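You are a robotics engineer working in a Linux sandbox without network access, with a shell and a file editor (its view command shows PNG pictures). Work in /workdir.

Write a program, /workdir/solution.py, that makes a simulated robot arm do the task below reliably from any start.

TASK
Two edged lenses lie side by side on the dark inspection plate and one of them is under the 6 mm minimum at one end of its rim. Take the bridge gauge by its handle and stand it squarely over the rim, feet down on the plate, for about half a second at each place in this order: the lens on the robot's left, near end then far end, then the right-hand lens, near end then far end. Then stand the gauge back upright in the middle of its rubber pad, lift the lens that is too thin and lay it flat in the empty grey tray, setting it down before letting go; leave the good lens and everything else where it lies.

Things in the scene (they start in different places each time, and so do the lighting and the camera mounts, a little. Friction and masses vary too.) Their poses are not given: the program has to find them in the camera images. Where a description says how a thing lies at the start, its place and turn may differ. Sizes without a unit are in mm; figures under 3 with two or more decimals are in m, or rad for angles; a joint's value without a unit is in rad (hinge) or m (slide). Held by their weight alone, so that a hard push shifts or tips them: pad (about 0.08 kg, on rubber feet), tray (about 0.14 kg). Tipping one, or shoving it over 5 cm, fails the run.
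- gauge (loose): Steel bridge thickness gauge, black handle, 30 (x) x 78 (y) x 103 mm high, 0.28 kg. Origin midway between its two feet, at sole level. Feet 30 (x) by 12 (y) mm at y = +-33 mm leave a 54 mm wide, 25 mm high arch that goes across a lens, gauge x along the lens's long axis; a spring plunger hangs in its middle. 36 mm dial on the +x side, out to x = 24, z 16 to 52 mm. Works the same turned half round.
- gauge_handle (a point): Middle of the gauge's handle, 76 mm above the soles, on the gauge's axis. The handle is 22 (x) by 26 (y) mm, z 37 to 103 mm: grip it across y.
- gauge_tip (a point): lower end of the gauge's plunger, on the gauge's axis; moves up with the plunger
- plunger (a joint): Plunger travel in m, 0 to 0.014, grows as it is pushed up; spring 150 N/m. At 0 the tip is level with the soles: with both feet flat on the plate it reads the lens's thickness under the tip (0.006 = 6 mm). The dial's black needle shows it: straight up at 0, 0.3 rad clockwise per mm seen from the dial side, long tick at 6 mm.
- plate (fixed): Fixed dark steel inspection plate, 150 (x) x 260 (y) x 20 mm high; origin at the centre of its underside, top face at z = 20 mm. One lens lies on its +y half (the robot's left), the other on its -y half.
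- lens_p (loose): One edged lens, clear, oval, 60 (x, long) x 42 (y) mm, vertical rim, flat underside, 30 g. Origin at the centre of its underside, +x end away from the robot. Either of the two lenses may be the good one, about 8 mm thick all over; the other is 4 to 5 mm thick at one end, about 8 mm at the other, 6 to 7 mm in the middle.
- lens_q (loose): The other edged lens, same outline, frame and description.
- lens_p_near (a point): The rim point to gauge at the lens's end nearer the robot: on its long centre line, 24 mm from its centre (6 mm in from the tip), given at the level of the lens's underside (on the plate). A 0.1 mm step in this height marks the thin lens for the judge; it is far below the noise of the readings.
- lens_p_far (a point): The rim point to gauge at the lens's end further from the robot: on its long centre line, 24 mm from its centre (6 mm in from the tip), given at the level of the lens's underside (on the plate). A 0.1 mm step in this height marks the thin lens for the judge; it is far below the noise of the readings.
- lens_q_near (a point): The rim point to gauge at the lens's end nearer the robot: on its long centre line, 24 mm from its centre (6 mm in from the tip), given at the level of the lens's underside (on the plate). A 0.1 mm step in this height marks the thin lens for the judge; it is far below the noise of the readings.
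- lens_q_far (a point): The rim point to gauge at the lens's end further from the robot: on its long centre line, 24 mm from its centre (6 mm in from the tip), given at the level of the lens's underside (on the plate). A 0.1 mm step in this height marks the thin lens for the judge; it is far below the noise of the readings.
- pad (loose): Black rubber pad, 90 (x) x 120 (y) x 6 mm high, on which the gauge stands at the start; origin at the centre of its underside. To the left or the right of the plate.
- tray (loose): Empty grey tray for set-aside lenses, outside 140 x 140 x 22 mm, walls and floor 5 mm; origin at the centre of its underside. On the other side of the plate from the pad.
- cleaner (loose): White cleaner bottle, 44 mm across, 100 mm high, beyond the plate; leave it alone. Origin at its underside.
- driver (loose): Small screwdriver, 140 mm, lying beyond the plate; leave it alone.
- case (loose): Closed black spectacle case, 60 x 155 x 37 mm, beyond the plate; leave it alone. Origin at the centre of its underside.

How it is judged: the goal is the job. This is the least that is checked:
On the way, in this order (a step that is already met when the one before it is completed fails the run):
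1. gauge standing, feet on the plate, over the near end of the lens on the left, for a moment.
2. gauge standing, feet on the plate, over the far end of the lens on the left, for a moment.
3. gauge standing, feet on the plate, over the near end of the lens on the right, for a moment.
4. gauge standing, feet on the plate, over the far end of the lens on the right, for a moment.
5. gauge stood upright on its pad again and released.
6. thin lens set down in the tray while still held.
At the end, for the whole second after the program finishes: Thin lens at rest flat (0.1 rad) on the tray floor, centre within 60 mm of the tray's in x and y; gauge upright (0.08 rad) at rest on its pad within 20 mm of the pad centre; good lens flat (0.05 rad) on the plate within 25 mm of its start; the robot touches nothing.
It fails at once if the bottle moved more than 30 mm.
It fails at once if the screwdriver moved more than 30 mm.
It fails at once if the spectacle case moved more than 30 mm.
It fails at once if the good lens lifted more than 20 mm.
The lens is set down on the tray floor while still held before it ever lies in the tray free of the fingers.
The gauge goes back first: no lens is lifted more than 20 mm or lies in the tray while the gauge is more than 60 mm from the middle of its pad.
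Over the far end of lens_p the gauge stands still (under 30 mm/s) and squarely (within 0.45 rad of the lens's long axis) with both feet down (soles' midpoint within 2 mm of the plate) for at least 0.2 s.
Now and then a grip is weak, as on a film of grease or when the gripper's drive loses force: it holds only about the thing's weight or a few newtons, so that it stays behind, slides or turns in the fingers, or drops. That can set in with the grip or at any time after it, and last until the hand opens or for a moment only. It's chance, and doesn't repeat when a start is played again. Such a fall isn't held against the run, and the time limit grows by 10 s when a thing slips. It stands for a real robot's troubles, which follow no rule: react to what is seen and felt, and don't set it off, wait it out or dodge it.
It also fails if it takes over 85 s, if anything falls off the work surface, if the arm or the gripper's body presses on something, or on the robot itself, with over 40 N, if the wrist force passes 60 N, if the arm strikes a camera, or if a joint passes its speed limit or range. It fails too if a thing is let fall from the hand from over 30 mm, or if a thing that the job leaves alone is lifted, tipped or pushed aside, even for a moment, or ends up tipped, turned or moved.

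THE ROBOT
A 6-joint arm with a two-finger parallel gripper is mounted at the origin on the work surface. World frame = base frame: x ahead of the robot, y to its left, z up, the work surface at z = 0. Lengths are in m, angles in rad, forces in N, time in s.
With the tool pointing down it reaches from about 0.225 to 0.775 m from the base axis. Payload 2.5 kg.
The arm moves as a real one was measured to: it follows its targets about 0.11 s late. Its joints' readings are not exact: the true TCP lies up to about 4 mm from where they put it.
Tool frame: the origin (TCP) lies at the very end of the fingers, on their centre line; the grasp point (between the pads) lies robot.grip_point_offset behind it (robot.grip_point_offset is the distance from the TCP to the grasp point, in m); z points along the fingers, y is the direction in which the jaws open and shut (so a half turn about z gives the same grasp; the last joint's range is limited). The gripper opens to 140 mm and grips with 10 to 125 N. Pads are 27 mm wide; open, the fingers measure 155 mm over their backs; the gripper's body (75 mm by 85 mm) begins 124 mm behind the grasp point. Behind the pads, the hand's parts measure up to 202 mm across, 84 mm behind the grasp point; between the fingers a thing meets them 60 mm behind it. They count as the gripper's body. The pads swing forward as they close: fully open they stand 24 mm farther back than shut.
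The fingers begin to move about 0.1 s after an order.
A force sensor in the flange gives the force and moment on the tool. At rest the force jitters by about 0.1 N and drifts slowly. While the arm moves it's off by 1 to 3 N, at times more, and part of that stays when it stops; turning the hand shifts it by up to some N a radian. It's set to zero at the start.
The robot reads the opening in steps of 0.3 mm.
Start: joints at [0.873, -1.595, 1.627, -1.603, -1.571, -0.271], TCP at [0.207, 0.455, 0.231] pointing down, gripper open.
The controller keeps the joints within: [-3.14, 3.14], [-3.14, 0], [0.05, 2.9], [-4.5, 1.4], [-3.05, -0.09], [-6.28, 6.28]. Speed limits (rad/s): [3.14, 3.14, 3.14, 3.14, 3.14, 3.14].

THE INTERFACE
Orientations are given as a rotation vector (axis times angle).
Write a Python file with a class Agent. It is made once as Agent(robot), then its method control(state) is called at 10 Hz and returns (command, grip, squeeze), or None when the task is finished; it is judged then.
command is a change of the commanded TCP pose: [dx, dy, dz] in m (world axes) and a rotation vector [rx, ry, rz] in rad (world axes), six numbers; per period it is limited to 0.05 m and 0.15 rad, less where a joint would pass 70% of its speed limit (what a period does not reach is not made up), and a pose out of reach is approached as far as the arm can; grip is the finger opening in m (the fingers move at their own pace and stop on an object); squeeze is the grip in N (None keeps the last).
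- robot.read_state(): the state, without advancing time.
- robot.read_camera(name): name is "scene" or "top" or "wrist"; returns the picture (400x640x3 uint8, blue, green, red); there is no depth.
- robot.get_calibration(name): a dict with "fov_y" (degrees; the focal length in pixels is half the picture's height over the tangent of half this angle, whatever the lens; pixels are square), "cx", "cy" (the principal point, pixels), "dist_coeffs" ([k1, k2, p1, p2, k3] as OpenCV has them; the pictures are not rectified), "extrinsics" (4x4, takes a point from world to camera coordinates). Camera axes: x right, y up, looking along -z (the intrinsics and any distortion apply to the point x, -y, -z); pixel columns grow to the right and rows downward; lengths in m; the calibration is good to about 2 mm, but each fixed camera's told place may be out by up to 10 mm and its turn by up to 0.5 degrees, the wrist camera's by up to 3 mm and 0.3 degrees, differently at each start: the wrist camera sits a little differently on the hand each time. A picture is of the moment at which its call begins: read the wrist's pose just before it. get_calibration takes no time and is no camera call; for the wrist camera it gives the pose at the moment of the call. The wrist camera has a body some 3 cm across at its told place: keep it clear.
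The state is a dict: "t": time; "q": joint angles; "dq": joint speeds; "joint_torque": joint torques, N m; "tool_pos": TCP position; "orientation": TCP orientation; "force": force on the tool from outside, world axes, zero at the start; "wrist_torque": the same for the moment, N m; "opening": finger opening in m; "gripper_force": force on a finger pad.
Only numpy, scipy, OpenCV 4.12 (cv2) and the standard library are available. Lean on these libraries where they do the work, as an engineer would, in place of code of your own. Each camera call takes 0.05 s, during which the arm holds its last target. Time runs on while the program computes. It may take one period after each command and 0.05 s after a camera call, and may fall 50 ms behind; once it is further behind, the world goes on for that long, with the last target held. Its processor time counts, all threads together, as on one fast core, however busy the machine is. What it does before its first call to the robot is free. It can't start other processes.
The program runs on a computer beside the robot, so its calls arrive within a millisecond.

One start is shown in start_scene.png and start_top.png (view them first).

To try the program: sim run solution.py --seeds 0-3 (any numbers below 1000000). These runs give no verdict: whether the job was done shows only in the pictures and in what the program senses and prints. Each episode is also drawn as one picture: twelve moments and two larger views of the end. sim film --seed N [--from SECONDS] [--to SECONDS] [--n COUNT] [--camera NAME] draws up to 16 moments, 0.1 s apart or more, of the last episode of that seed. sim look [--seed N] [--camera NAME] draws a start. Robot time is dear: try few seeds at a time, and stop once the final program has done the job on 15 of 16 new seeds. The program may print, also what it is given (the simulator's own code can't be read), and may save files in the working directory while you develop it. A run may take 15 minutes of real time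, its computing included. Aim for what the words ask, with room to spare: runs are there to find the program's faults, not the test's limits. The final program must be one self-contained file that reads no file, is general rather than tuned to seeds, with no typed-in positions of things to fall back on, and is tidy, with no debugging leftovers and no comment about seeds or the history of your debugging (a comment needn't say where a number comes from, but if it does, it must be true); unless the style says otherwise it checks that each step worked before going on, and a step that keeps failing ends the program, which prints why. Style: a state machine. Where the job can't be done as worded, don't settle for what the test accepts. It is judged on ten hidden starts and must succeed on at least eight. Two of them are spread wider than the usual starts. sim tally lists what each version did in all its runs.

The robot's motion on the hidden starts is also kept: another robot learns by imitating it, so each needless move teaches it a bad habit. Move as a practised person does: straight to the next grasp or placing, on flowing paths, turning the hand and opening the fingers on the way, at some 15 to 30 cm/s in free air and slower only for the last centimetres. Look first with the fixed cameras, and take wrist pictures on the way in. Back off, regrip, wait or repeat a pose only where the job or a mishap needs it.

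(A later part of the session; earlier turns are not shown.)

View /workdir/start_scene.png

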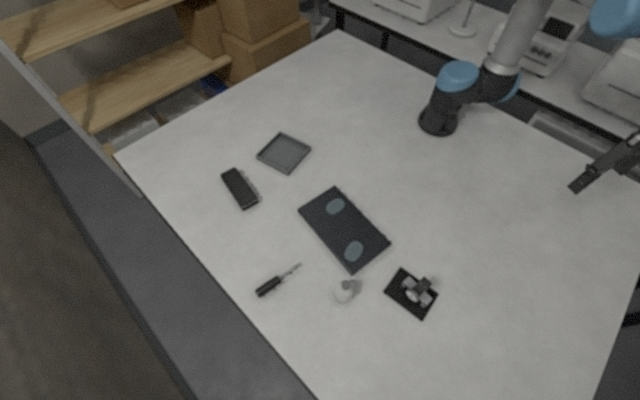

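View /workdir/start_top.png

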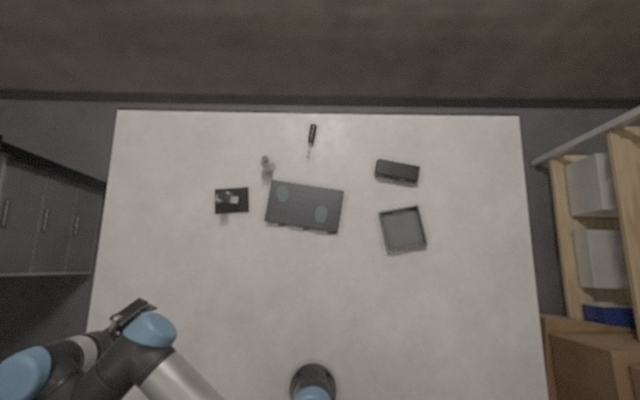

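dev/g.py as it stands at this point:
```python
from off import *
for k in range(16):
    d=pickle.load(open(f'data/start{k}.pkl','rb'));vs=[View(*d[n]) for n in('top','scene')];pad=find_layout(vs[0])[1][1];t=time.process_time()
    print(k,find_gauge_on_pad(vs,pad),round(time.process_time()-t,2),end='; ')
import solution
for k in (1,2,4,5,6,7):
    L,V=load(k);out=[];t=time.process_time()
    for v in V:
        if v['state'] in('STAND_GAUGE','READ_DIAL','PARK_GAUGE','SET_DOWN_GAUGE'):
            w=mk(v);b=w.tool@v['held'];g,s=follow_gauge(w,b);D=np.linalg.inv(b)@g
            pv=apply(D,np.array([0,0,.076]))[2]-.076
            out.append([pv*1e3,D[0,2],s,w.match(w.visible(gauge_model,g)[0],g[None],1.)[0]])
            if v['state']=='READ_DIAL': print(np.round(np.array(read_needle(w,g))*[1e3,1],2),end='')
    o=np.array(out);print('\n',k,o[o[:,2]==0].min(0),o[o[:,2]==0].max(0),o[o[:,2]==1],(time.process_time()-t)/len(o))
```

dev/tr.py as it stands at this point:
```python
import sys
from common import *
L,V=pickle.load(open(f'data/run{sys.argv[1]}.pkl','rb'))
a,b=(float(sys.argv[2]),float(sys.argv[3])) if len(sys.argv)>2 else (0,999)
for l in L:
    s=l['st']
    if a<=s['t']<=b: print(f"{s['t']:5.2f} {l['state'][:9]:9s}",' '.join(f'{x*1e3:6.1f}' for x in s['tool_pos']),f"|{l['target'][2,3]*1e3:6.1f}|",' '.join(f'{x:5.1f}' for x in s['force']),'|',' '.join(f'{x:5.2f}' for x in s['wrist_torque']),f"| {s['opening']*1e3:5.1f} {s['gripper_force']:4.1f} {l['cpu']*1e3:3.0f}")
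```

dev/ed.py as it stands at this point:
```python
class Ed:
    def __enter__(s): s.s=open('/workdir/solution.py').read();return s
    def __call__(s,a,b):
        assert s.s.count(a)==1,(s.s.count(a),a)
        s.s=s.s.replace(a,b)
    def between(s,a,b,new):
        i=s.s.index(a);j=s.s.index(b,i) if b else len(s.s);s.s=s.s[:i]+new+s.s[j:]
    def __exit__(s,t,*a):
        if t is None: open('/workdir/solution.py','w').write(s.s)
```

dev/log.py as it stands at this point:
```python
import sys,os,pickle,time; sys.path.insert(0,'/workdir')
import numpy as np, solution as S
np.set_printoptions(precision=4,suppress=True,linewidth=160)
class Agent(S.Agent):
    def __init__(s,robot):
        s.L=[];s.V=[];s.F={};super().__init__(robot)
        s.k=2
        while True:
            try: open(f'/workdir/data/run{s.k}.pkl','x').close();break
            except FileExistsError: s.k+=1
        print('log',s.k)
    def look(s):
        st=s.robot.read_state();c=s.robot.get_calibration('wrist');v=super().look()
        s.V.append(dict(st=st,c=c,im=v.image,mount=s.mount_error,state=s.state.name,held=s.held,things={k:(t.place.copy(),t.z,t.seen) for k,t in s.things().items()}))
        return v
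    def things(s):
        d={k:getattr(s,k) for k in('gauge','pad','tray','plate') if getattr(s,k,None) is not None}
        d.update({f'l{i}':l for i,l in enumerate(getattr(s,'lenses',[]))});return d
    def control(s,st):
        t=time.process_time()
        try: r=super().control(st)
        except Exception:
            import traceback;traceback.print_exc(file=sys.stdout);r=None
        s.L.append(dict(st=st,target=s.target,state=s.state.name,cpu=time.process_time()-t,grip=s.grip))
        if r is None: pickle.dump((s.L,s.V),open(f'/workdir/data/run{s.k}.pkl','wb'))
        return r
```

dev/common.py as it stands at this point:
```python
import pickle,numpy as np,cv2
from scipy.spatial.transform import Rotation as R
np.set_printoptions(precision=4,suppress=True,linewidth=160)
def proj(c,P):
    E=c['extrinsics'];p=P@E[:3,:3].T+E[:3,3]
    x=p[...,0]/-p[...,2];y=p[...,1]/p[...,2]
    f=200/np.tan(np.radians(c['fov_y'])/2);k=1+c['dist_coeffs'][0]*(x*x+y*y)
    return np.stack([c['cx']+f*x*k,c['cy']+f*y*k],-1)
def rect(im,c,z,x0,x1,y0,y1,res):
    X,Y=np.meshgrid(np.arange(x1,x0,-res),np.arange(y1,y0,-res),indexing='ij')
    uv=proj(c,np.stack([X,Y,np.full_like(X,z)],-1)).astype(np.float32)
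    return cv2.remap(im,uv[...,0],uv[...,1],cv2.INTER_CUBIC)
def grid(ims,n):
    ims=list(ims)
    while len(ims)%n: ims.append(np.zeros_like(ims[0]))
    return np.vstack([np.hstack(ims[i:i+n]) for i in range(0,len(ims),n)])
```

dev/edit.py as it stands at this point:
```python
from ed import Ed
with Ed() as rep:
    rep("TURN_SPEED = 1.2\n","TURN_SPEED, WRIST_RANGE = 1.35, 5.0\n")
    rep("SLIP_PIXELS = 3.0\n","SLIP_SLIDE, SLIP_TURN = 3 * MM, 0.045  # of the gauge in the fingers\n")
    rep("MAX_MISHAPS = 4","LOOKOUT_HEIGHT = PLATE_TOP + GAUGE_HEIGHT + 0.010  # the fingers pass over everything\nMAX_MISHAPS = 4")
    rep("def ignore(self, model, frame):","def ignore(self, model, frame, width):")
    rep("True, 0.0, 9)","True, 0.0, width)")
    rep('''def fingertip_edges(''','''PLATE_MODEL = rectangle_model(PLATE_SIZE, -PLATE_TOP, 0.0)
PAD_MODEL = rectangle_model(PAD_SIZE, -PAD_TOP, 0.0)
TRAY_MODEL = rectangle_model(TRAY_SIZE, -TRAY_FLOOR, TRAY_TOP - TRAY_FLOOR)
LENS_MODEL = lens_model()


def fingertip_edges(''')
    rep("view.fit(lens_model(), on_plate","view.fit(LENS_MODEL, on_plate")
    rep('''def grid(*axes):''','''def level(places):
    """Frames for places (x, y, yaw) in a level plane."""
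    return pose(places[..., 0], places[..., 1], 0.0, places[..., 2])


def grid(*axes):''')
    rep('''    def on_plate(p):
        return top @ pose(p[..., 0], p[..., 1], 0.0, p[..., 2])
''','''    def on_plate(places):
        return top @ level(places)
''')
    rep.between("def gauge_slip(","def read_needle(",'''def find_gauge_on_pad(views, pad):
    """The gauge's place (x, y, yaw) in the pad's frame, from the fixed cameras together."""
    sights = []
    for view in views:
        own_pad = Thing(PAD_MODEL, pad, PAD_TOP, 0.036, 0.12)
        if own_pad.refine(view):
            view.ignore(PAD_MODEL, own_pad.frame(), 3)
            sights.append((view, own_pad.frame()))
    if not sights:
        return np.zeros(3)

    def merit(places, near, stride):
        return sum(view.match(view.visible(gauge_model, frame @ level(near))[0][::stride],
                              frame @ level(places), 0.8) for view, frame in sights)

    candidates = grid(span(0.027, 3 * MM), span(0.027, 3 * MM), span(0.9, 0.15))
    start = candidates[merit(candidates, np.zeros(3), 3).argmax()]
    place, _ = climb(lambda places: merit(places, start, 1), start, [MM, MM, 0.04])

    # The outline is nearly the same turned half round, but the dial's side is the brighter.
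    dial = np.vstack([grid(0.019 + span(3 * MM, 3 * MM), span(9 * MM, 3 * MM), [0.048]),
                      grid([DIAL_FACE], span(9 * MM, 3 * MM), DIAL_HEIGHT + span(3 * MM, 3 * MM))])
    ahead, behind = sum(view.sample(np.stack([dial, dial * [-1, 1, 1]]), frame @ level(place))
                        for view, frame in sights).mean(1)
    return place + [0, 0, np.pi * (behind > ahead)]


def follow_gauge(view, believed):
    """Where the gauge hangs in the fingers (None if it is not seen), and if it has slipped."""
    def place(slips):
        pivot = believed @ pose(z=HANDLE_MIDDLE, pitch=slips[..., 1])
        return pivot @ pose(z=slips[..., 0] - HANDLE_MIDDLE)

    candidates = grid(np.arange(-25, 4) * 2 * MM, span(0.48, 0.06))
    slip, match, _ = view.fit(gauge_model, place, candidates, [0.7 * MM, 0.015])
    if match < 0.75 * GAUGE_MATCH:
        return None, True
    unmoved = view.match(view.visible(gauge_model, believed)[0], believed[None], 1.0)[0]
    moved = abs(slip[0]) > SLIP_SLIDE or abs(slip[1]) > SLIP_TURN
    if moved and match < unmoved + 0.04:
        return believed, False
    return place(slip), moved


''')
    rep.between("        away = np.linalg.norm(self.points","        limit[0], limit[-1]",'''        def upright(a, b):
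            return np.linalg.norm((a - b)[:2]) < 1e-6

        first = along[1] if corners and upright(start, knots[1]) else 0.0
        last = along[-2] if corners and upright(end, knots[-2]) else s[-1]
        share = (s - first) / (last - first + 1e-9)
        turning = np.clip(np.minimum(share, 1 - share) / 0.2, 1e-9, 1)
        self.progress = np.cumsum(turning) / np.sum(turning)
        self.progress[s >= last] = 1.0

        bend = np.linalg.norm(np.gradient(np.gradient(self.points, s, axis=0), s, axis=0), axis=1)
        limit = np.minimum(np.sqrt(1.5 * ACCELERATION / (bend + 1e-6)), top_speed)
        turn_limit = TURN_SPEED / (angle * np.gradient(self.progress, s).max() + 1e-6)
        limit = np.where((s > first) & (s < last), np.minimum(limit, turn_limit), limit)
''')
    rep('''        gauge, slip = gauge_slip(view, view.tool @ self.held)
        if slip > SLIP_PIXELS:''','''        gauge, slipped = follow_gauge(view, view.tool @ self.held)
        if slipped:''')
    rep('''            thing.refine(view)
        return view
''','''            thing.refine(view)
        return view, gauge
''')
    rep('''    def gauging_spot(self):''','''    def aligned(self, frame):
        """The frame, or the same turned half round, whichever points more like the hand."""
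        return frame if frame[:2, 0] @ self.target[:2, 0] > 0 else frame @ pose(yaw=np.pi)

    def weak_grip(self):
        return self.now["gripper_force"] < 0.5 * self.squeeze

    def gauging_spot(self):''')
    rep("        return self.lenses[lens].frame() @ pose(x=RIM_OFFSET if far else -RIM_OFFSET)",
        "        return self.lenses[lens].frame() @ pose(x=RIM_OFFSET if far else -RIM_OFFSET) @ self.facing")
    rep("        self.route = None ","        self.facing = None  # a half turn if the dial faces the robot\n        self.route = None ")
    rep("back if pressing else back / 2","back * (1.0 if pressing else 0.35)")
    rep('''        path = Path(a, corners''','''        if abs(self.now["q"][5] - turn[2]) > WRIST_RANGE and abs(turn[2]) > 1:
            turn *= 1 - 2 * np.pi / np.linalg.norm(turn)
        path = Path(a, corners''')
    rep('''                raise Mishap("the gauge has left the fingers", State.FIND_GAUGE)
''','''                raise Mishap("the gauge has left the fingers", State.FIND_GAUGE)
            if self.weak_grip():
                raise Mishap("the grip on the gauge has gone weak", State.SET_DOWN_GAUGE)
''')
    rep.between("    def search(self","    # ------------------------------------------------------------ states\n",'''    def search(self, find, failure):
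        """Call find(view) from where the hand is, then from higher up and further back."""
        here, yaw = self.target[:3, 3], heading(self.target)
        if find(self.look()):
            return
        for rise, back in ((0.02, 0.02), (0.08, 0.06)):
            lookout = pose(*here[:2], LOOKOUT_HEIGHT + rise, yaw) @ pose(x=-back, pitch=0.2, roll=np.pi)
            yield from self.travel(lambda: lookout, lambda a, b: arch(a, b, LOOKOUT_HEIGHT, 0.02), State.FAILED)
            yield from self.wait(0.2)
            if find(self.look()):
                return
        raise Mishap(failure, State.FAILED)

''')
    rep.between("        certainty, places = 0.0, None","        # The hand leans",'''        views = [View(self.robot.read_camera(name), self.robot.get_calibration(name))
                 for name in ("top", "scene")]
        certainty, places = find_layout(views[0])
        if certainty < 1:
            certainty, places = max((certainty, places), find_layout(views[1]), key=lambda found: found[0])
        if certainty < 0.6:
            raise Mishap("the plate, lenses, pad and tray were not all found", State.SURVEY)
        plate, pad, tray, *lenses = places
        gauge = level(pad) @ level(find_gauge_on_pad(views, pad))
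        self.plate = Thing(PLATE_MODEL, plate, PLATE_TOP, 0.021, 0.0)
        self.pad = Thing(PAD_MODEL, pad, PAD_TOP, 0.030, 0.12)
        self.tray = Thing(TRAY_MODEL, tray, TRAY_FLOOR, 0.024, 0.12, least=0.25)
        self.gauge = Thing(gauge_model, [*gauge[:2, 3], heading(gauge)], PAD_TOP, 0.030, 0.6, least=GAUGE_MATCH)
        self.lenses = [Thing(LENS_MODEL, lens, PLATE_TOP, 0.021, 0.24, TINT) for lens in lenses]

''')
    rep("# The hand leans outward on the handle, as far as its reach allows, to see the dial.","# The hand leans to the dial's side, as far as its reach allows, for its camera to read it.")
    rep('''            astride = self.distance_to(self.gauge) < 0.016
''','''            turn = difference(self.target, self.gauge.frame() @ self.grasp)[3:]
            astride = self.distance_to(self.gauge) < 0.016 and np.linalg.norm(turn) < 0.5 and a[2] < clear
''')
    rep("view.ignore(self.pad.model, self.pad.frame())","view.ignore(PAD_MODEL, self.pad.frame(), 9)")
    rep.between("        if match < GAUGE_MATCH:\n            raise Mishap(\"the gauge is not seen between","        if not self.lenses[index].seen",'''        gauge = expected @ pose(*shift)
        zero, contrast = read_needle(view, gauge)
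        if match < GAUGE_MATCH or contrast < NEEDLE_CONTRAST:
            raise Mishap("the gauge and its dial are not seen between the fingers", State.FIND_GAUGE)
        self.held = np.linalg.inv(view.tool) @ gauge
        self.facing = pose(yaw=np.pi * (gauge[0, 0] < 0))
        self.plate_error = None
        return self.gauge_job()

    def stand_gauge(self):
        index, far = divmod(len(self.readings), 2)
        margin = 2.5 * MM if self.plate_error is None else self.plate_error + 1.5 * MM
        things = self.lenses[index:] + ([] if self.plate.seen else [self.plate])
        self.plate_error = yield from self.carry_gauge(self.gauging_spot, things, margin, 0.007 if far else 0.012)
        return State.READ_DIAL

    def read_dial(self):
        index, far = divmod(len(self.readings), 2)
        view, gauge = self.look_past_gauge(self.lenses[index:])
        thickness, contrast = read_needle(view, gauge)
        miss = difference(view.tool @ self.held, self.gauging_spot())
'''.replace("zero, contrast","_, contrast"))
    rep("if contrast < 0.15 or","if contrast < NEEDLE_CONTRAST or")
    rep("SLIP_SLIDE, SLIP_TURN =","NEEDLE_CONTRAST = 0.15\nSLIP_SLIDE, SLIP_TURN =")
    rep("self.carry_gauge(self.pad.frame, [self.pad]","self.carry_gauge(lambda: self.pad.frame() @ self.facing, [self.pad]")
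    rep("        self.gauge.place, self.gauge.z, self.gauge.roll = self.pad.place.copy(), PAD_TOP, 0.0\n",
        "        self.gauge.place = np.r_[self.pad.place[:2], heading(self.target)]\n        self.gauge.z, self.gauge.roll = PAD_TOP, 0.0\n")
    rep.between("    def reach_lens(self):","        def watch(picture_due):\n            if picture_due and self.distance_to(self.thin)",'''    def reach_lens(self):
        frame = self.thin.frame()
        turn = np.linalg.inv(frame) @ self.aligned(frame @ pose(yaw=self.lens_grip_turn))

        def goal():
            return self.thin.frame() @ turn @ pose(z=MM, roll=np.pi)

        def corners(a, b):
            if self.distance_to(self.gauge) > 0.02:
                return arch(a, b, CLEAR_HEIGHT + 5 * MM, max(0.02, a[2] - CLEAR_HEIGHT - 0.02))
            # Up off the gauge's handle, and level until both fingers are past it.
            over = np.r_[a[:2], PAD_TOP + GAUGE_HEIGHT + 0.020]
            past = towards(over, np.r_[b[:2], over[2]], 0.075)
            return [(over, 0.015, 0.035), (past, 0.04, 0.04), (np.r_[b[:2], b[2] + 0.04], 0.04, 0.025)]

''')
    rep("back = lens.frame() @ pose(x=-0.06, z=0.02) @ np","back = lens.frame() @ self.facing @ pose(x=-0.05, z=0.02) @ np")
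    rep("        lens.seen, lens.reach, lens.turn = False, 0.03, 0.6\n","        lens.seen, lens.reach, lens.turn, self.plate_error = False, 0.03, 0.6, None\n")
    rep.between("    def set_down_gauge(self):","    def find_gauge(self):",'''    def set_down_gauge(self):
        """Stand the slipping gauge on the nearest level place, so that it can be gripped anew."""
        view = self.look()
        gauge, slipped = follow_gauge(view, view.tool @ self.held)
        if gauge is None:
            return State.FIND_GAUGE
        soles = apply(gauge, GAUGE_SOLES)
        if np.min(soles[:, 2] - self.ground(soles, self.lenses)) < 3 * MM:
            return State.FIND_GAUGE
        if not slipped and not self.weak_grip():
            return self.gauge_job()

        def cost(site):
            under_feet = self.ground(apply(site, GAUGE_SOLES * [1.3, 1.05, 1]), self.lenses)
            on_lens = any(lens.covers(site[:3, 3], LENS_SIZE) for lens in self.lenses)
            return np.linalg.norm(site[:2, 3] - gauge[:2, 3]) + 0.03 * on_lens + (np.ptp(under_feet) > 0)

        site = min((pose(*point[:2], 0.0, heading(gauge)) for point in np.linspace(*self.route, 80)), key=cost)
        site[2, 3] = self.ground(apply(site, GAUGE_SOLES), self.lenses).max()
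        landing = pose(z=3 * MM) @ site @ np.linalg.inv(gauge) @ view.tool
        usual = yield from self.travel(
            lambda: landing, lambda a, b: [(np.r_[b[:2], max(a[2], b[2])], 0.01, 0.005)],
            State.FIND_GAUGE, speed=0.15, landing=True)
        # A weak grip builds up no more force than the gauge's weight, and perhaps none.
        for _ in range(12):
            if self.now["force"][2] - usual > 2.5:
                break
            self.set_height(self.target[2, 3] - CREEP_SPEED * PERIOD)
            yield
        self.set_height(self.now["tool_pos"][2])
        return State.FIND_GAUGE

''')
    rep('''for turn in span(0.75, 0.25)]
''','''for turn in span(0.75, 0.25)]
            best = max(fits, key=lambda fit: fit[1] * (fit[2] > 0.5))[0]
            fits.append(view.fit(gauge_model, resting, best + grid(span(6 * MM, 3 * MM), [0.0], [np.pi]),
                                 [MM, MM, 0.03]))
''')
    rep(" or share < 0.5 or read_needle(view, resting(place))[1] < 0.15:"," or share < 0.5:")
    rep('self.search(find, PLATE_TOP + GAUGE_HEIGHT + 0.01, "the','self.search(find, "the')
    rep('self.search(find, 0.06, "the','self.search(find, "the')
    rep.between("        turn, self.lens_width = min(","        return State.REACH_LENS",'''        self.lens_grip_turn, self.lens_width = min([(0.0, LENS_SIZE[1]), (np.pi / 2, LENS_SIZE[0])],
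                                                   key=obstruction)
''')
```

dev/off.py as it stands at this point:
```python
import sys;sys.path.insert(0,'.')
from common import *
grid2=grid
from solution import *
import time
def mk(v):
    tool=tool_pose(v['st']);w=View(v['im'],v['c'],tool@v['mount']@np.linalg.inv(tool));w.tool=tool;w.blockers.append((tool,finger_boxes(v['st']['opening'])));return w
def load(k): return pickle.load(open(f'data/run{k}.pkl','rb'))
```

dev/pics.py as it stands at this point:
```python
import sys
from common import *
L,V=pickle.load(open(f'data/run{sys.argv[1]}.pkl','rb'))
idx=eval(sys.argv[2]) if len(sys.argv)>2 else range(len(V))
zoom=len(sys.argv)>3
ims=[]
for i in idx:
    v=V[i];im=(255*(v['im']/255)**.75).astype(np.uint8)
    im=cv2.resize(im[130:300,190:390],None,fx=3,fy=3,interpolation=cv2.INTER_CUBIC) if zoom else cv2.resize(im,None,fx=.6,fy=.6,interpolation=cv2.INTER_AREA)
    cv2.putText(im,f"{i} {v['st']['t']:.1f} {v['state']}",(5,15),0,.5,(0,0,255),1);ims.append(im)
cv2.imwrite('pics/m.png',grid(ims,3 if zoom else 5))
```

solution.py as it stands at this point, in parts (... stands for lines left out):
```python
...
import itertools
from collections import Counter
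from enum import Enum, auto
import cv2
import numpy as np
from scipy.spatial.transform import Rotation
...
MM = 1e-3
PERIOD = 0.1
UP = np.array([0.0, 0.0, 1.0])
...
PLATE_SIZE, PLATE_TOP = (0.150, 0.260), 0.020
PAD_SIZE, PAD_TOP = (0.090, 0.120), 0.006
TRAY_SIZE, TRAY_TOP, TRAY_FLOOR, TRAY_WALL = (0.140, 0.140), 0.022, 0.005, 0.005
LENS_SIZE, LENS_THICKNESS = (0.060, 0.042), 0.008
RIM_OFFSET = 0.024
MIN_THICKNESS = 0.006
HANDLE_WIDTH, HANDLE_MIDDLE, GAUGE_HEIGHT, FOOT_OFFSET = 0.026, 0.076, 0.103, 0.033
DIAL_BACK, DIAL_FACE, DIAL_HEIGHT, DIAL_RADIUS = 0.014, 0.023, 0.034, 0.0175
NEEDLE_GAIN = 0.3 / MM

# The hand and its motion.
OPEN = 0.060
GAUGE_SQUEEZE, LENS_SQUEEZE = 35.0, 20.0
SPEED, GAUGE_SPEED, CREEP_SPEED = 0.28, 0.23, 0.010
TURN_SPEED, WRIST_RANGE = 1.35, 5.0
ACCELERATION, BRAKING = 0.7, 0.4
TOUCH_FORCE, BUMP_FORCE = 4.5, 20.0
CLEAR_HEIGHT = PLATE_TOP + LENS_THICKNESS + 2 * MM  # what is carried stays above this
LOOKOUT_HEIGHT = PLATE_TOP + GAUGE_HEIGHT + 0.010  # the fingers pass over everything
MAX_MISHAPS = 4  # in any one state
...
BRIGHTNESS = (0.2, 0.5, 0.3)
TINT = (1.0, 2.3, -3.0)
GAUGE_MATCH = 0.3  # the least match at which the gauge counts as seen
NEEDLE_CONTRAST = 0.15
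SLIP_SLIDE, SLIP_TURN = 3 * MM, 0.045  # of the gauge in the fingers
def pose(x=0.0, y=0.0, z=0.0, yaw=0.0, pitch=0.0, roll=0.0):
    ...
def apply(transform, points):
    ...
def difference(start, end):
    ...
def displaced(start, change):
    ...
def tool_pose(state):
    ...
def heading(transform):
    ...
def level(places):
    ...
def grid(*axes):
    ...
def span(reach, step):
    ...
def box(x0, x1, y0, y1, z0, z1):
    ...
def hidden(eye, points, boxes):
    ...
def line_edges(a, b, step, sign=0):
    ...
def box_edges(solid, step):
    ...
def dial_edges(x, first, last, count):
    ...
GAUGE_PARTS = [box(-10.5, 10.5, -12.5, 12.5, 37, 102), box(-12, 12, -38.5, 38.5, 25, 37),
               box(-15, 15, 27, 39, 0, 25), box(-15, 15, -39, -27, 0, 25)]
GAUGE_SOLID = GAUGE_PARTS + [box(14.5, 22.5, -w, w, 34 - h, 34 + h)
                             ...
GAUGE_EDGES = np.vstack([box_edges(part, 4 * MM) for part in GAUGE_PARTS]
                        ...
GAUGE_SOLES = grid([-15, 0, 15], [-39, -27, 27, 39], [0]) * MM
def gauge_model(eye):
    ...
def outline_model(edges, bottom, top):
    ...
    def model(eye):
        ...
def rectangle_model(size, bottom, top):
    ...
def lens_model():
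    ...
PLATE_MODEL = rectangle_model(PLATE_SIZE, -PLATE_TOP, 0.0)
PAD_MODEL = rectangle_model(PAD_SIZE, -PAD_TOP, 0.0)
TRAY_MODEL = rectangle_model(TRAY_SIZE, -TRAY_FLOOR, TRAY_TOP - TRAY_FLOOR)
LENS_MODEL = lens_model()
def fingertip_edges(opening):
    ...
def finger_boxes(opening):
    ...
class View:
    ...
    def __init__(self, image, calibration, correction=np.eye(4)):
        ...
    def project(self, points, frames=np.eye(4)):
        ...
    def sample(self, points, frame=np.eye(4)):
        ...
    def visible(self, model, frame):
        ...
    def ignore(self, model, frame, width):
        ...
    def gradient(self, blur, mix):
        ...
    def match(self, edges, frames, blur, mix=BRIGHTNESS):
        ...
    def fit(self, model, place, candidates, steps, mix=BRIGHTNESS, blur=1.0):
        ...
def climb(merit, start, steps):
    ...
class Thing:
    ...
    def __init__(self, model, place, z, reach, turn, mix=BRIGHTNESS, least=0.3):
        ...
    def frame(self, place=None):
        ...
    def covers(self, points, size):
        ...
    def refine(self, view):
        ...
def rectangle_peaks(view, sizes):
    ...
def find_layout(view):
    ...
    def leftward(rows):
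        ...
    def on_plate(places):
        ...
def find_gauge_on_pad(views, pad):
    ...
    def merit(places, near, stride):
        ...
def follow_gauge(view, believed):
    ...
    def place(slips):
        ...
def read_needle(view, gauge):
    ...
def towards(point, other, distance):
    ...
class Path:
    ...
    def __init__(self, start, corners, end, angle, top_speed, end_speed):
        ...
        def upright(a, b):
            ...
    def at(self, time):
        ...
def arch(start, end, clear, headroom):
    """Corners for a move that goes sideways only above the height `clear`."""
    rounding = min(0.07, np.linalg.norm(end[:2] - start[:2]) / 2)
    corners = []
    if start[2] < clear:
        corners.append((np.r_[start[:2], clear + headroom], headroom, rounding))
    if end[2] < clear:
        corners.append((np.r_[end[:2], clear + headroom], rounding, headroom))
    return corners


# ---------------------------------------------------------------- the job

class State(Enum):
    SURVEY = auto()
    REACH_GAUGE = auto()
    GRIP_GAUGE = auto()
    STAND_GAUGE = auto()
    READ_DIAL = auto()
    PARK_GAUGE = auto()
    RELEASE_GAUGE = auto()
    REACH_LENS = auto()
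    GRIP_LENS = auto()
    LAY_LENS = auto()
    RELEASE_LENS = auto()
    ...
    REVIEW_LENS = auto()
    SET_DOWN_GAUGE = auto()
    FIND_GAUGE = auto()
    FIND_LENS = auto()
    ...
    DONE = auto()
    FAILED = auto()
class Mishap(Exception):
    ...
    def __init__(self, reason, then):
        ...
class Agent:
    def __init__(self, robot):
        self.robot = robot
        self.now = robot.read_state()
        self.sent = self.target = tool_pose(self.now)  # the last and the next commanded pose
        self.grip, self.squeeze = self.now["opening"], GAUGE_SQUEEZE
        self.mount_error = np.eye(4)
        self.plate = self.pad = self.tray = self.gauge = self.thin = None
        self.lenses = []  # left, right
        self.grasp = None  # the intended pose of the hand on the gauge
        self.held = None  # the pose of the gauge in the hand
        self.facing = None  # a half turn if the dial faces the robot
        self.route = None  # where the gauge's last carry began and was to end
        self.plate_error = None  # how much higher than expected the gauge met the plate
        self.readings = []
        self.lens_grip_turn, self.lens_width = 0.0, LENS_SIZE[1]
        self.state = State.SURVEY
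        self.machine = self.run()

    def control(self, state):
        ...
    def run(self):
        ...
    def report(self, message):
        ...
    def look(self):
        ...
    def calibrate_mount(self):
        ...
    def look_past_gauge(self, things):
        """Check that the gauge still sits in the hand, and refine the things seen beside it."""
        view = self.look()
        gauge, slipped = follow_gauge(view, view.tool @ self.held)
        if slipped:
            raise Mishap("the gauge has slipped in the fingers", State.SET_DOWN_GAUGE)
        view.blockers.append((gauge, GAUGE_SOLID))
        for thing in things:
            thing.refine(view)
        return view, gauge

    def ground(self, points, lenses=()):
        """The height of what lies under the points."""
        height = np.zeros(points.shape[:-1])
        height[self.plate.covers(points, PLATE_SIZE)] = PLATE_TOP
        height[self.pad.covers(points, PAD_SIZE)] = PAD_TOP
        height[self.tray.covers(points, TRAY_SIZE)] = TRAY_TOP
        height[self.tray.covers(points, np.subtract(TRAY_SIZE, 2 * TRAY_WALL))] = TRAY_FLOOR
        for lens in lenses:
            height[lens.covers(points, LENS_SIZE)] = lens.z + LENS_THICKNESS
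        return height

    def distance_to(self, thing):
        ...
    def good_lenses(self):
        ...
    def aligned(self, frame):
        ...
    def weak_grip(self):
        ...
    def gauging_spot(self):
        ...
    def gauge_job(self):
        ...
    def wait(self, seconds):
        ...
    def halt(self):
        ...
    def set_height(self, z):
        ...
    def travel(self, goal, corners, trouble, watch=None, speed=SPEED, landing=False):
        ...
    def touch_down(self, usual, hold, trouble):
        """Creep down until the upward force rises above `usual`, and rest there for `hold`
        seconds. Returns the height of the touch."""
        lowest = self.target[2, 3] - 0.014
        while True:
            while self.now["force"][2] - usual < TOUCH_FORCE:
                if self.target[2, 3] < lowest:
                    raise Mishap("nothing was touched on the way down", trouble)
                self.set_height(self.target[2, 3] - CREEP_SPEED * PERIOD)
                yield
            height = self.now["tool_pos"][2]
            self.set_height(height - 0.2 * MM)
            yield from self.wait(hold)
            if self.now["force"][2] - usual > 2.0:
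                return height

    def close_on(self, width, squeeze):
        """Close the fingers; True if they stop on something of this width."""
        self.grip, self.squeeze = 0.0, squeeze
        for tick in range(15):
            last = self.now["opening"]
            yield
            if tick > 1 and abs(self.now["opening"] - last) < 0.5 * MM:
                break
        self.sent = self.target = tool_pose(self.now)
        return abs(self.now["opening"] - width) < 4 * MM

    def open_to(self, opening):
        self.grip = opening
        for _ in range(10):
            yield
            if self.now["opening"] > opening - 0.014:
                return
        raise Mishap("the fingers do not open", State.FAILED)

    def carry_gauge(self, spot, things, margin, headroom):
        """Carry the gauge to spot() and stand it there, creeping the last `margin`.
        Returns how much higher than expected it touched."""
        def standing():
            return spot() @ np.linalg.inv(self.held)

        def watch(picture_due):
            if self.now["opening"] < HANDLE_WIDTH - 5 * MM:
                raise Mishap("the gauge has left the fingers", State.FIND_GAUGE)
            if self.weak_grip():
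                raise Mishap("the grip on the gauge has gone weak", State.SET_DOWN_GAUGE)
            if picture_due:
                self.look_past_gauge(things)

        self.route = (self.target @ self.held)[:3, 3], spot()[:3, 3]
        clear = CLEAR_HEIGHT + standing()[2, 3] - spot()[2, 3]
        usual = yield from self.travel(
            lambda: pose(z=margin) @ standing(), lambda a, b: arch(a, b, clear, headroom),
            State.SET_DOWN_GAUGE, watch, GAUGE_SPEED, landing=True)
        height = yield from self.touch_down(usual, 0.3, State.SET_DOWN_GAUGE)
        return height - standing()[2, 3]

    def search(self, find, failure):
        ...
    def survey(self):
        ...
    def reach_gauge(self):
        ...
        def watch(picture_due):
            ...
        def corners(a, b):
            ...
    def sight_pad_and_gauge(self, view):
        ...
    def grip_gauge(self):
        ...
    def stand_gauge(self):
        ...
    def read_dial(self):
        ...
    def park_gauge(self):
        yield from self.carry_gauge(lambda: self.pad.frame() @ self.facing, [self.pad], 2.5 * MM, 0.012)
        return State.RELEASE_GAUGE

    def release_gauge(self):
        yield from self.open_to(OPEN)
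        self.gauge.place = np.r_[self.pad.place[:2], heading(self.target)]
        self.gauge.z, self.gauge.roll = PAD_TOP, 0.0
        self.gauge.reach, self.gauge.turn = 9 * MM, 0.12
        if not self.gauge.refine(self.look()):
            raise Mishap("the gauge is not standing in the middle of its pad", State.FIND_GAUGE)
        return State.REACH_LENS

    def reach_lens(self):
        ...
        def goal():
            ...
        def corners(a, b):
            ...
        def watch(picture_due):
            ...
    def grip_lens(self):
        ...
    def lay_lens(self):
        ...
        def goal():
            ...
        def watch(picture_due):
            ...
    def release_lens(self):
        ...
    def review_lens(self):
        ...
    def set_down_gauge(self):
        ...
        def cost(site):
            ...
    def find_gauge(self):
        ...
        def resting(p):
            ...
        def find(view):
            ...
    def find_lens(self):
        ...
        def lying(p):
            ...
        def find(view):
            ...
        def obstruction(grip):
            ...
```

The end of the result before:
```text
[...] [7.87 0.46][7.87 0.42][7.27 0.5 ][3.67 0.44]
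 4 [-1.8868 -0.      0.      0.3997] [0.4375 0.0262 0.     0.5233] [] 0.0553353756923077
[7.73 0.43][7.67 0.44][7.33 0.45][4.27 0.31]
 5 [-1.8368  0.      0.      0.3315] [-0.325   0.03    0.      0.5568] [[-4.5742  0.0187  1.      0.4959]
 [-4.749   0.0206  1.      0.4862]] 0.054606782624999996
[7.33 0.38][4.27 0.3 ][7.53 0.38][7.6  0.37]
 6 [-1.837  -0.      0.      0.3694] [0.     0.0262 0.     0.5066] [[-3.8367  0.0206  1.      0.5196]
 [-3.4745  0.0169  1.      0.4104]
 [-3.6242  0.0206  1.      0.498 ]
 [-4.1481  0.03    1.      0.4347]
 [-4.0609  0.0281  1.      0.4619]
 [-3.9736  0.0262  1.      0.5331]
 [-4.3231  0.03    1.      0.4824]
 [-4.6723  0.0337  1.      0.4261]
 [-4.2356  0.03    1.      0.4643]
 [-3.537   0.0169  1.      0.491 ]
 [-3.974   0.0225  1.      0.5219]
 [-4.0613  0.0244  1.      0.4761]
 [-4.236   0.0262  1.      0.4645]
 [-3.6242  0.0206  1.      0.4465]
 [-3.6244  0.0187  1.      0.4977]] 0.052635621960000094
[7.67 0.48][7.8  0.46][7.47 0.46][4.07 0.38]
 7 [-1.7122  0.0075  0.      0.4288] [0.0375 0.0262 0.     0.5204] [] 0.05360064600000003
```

```bash
cd /workdir; cat > dev/g.py <<'E'
from off import *
import solution as S
for top,hx in((102,10.5),(101,10.5),(102,10),(100,10.5),(103,11),(102,11)):
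  S.GAUGE_PARTS[0][:]=box(-hx,hx,-12.5,12.5,37,top);S.GAUGE_EDGES=np.vstack([box_edges(part, 4 * MM) for part in GAUGE_PARTS]+ [dial_edges(DIAL_FACE, 1.5, 2 * np.pi - 1.5, 32),dial_edges(DIAL_BACK, -1.4, 1.4, 16)])
  out=[]
  for k in (1,2,4,7):
    L,V=load(k)
    for v in V[::2]:
        if v['state'] in('STAND_GAUGE','READ_DIAL','PARK_GAUGE'):
            w=mk(v);b=w.tool@v['held'];g,s=follow_gauge(w,b);D=np.linalg.inv(b)@g
            out.append([(apply(D,np.array([0,0,.076]))[2]-.076)*1e3,D[0,2],w.match(w.visible(gauge_model,g)[0],g[None],1.)[0]])
  print(top,hx,np.mean(out,0),np.std(out,0))
E
python3 dev/g.py; python3 dev/tr.py 6 | awk '{g=$(NF-1); if (p!="" && g>30 && p>30 && (g-p>0.6||p-g>0.6)) print; p=g}'; for k in 4 7; do python3 dev/tr.py $k | tr -d '|' | awk '$9>14'; done
```

```text
102 10.5 [-1.0663  0.0171  0.4689] [0.6017 0.0071 0.0355]
101 10.5 [-1.0593  0.0168  0.4687] [0.6395 0.0071 0.0355]
102 10 [-1.0047  0.0168  0.4699] [0.581  0.0068 0.0346]
100 10.5 [-1.1269  0.0181  0.4688] [0.5933 0.0067 0.0352]
103 11 [-1.0215  0.0169  0.4691] [0.6311 0.0067 0.0353]
102 11 [-1.0492  0.0174  0.4686] [0.6404 0.0065 0.0351]
 3.55 STAND_GAU  484.4  352.2   94.6 |  97.2|  -0.7   0.5  -3.2 |  0.18 -0.74 -0.04 |  25.1 36.4  22
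 5.95 STAND_GAU  600.8  -22.8   76.8 |  76.6|  -1.5  -1.8   8.9 |  0.22  0.71  0.03 |  25.1 37.6   0
 6.50 STAND_GAU  600.8  -22.8   77.2 |  87.6|   0.7  -1.9  -1.9 | -0.01 -0.87 -0.01 |  25.1 36.5   0
 7.55 STAND_GAU  648.9  -23.3   76.6 |  76.4|  -1.4  -2.2  10.3 |  0.24  0.83  0.01 |  25.1 37.6   0
 8.10 STAND_GAU  648.8  -23.2   77.0 |  87.8|   0.3  -1.3  -2.8 | -0.00 -0.86 -0.01 |  25.1 36.5   0
 9.55 STAND_GAU  574.0 -136.2   76.9 |  76.7|  -0.7  -1.8   6.5 |  0.16  0.18  0.03 |  25.1 37.3   0
10.10 STAND_GAU  574.0 -136.2   77.3 |  87.6|  -0.4  -1.5  -2.2 | -0.02 -0.80  0.01 |  25.1 36.5   0
11.15 STAND_GAU  621.6 -132.8   76.6 |  76.4|  -1.3  -1.5  10.1 |  0.30  1.01  0.03 |  25.1 37.6   0
11.70 PARK_GAUG  621.6 -132.7   77.1 |  88.2|   1.1  -1.8  -2.4 |  0.01 -0.86 -0.01 |  25.1 36.5   0
15.25 PARK_GAUG  479.1  375.8   63.1 |  62.9|  -1.8  -3.5  12.4 | -0.83  1.36  0.10 |  25.1 37.9   0
15.45 PARK_GAUG  479.1  375.8   63.2 |  62.9|  -1.5  -3.1   6.6 | -0.57  0.79  0.09 |  25.1 37.4   0
16.58 PARK_GAUG  437.0  400.7   61.0   60.8  -2.7  -7.4  14.6  -1.25  2.01  0.64   25.1 36.0   0
23.68 LAY_LENS   380.2 -331.7    1.6    1.4  -1.8   1.6  23.5   1.82  1.15  0.10   40.0 26.4   0
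23.78 LAY_LENS   380.4 -332.0    1.7    1.4  -0.7   0.4  19.3   1.32  0.72  0.09   40.0 25.4   0
 7.76 STAND_GAU  501.1   61.9   75.2   75.0  -3.0   3.2  15.7  -0.09  1.59 -0.02   25.1 36.8   0
 7.86 STAND_GAU  501.2   61.8   75.2   75.0  -4.0   2.9  17.4  -0.08  2.11 -0.02   25.1 36.9   0
11.46 STAND_GAU  537.4  -43.7   75.0   74.8  -3.3   3.9  14.1   0.34  1.75 -0.10   25.1 36.7   0
19.66 GRIP_LENS  520.2  -50.8   14.5   17.4 -12.0   5.0  26.8   1.33  3.92  0.23   60.0 13.2   0
```

```bash
cd /workdir; cat > dev/g.py <<'E'
from off import *
for k in(0,1,2,4,5,6,7):
    L,V=load(k);l=[l for l in L if l['state']=='GRIP_LENS'][0];m=[l for l in L if l['state']=='LAY_LENS'][-1]
    v=[v for v in V if v['state']=='REACH_LENS'][-1];w=mk(v);pl=v['things']['plate'][0]
    P=lambda p:pose(p[...,0],p[...,1],p[...,3],p[...,2])
    r=w.fit(PLATE_MODEL,P,np.c_[pl+grid(span(.021,.003),span(.021,.003),span(.04,.04)),np.full(675,.02)],[MM,MM,.01,2*MM])
    print(k,l['st']['tool_pos'],l['st']['force'],m['st']['tool_pos'],r)
E
python3 dev/g.py
```

```text
0 [0.5559 0.0714 0.0143] [-7.7911 -0.1586 15.5048] [ 0.4514 -0.3974  0.0013] (array([ 0.5588, -0.0188, -0.157 ,  0.0125]), 0.7943570017814636, np.float64(0.5375))
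1 [0.5412 0.1563 0.0143] [-3.465  -6.8443 18.0155] [ 0.5268 -0.4064  0.0012] (array([ 0.5189,  0.088 , -0.197 ,  0.0198]), 0.618545651435852, np.float64(0.6625))
2 [ 0.5544 -0.0261  0.0143] [-6.8936  3.6667 18.972 ] [ 0.516  -0.3377  0.0013] (array([ 0.5293, -0.0783, -0.1683,  0.0127]), 0.6722481846809387, np.float64(0.475))
4 [ 0.6078 -0.1423  0.0141] [-3.2351 -1.7534 11.7101] [ 0.3803 -0.3318  0.0018] (array([ 0.6258, -0.1139, -0.0498,  0.0173]), 0.6513869166374207, np.float64(0.6375))
5 [ 0.6522 -0.0408  0.0139] [-0.5381 -1.2561  8.848 ] [0.4566 0.388  0.0014] (array([ 0.6308,  0.0139, -0.091 ,  0.012 ]), 0.6906898617744446, np.float64(0.375))
6 [ 0.6308 -0.024   0.014 ] [-3.7308 -1.8918  9.3766] [ 0.547  -0.3858  0.0011] (array([ 0.5963, -0.0794, -0.1073,  0.0173]), 0.6962199211120605, np.float64(0.5125))
7 [ 0.5202 -0.0508  0.0145] [-12.046    5.0471  26.8174] [ 0.46   -0.2952  0.0016] (array([0.4833, 0.0154, 0.121 , 0.0182]), 0.6480439305305481, np.float64(0.525))
```

```bash
cd /workdir; cat > dev/edit.py <<'E'
from ed import Ed
with Ed() as rep:
    rep("0.28, 0.23, 0.010","0.28, 0.23, 0.008")
    rep("SLIP_SLIDE, SLIP_TURN = 3 * MM, 0.045  # of the gauge in the fingers","SLIP_SLIDE, SLIP_TURN = 6 * MM, 0.055  # a gauge that moves more in the fingers is gripped anew")
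    rep("        self.plate_error = None  # how much higher than expected the gauge met the plate\n","        self.sag = 0.0  # how far the gauge has crept down in the fingers\n")
    rep('''        view.blockers.append((gauge, GAUGE_SOLID))
''','''        self.sag = max(0.0, (view.tool @ self.held - gauge)[2, 3])
        view.blockers.append((gauge, GAUGE_SOLID))
''')
    rep('''    def carry_gauge(self, spot, things, margin, headroom):
        """Carry the gauge to spot() and stand it there, creeping the last `margin`.
        Returns how much higher than expected it touched."""
        def standing():
            return spot() @ np.linalg.inv(self.held)
''','''    def carry_gauge(self, spot, things, headroom):
        """Carry the gauge to spot() and stand it there, refining the things on the way."""
        def goal():
            return pose(z=self.sag + 1.5 * MM) @ spot() @ np.linalg.inv(self.held)
''')
    rep.between("        clear = CLEAR_HEIGHT + standing()","    def search(",'''        clear = CLEAR_HEIGHT + self.sag + self.target[2, 3] - self.route[0][2]
        usual = yield from self.travel(goal, lambda a, b: arch(a, b, clear, headroom),
                                       State.SET_DOWN_GAUGE, watch, GAUGE_SPEED, landing=True)
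        yield from self.touch_down(usual, 0.3, State.SET_DOWN_GAUGE)

''')
    rep('''        seconds. Returns the height of the touch."""''','''        seconds."""''')
    rep('''            height = self.now["tool_pos"][2]
            self.set_height(height - 0.2 * MM)''','''            self.set_height(self.now["tool_pos"][2] - 0.2 * MM)''')
    rep("                return height\n\n    def close_on","                return\n\n    def close_on")
    rep("        self.plate_error = None\n        return self.gauge_job()","        self.sag = MM\n        return self.gauge_job()")
    rep("        margin = 2.5 * MM if self.plate_error is None else self.plate_error + 1.5 * MM\n","")
    rep("self.plate_error = yield from self.carry_gauge(self.gauging_spot, things, margin, ","yield from self.carry_gauge(self.gauging_spot, things, ")
    rep("[self.pad], 2.5 * MM, 0.012","[self.pad], 0.012")
    rep("lens.turn, self.plate_error = False, 0.03, 0.6, None","lens.turn = False, 0.03, 0.6")
    rep('''            return self.thin.frame() @ turn @ pose(z=MM, roll=np.pi)
''','''            # Part open, the fingertips stand some 6 mm behind the TCP: this leaves 3 mm to creep.
            return self.thin.frame() @ turn @ pose(z=-3 * MM, roll=np.pi)
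''')
E
python3 dev/edit.py; sim run dev/log.py --seeds 3,9-11
```

```text
seed 3: ran (25.03 s, 0.33 s of it while the program computed)
  peaks (forces smoothed over 0.04 s; joint_speed as a share of its limit): {'wrist_N': 14.77, 'joint_speed': 0.44}
  printed:
    log 8
      8.0 s  READ_DIAL: left lens, near end: 7.5 mm
      9.7 s  READ_DIAL: left lens, far end: 4.1 mm
     11.7 s  READ_DIAL: right lens, near end: 7.6 mm
     13.7 s  READ_DIAL: right lens, far end: 7.6 mm
     23.7 s  RELEASE_LENS: the thin lens lies in the tray
seed 9: ran (25.98 s, 0.28 s of it while the program computed)
  peaks (forces smoothed over 0.04 s; joint_speed as a share of its limit): {'wrist_N': 17.02, 'joint_speed': 0.5}
  printed:
    log 10
      7.2 s  READ_DIAL: left lens, near end: 7.7 mm
      9.1 s  READ_DIAL: left lens, far end: 7.7 mm
     11.5 s  READ_DIAL: right lens, near end: 7.4 mm
     13.6 s  READ_DIAL: right lens, far end: 3.7 mm
     24.6 s  RELEASE_LENS: the thin lens lies in the tray
seed 10: ran (23.9 s, 0.3 s of it while the program computed)
  peaks (forces smoothed over 0.04 s; joint_speed as a share of its limit): {'wrist_N': 13.24, 'joint_speed': 0.27}
  printed:
    log 9
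      6.2 s  READ_DIAL: left lens, near end: 7.3 mm
      8.1 s  READ_DIAL: left lens, far end: 3.8 mm
     10.3 s  READ_DIAL: right lens, near end: 7.6 mm
     12.4 s  READ_DIAL: right lens, far end: 7.5 mm
     22.6 s  RELEASE_LENS: the thin lens lies in the tray
seed 11: ran (24.03 s, 0.28 s of it while the program computed)
  peaks (forces smoothed over 0.04 s; joint_speed as a share of its limit): {'wrist_N': 25.28, 'joint_speed': 0.21}
  printed:
    log 11
      5.9 s  READ_DIAL: left lens, near end: 7.7 mm
      7.8 s  READ_DIAL: left lens, far end: 7.9 mm
     10.1 s  READ_DIAL: right lens, near end: 7.3 mm
     12.0 s  READ_DIAL: right lens, far end: 3.9 mm
     22.7 s  RELEASE_LENS: the thin lens lies in the tray
seed 3 drawn, picture: /workdir/pics/film_30_3.png
seed 9 drawn, picture: /workdir/pics/film_30_9.png
seed 10 drawn, picture: /workdir/pics/film_30_10.png
seed 11 drawn, picture: /workdir/pics/film_30_11.png
4 run
```

View /workdir/pics/film_30_9.png

```bash
cd /workdir; cat > dev/plot.py <<'E'
import sys
from common import *
rows=[]
for k in sys.argv[1:]:
    L,V=pickle.load(open(f'data/run{k}.pkl','rb'))
    t=np.array([l['st']['t'] for l in L]);p=np.array([l['st']['tool_pos'] for l in L]);F=np.array([l['st']['force'] for l in L])
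    sp=np.r_[0,np.linalg.norm(np.diff(p,axis=0),axis=1)/np.diff(t)]
    Rs=R.from_rotvec([l['st']['orientation'] for l in L]);w=np.r_[0,(Rs[1:]*Rs[:-1].inv()).magnitude()/np.diff(t)]
    im=np.full((330,1900,3),255,np.uint8);sx=1880/max(t[-1],25)
    for y in(0,100,200,300): cv2.line(im,(0,320-y),(1900,320-y),(220,220,220))
    for v,c in((sp*1000,(255,0,0)),(p[:,2]*1500,(0,150,0)),(F[:,2]*5+50,(0,0,255)),(w*100,(200,0,200))):
        cv2.polylines(im,[np.c_[t*sx,320-v].astype(np.int32)],False,c,1,cv2.LINE_AA)
    last=None;j=0
    for l in L:
        if l['state']!=last: last=l['state'];j+=1;cv2.putText(im,last,(int(l['st']['t']*sx),12+12*(j%3)),0,.38,(0,0,0))
    rows.append(im)
cv2.imwrite('pics/m.png',np.vstack(rows))
E
python3 dev/plot.py 8 10 11
```

View /workdir/pics/m.png

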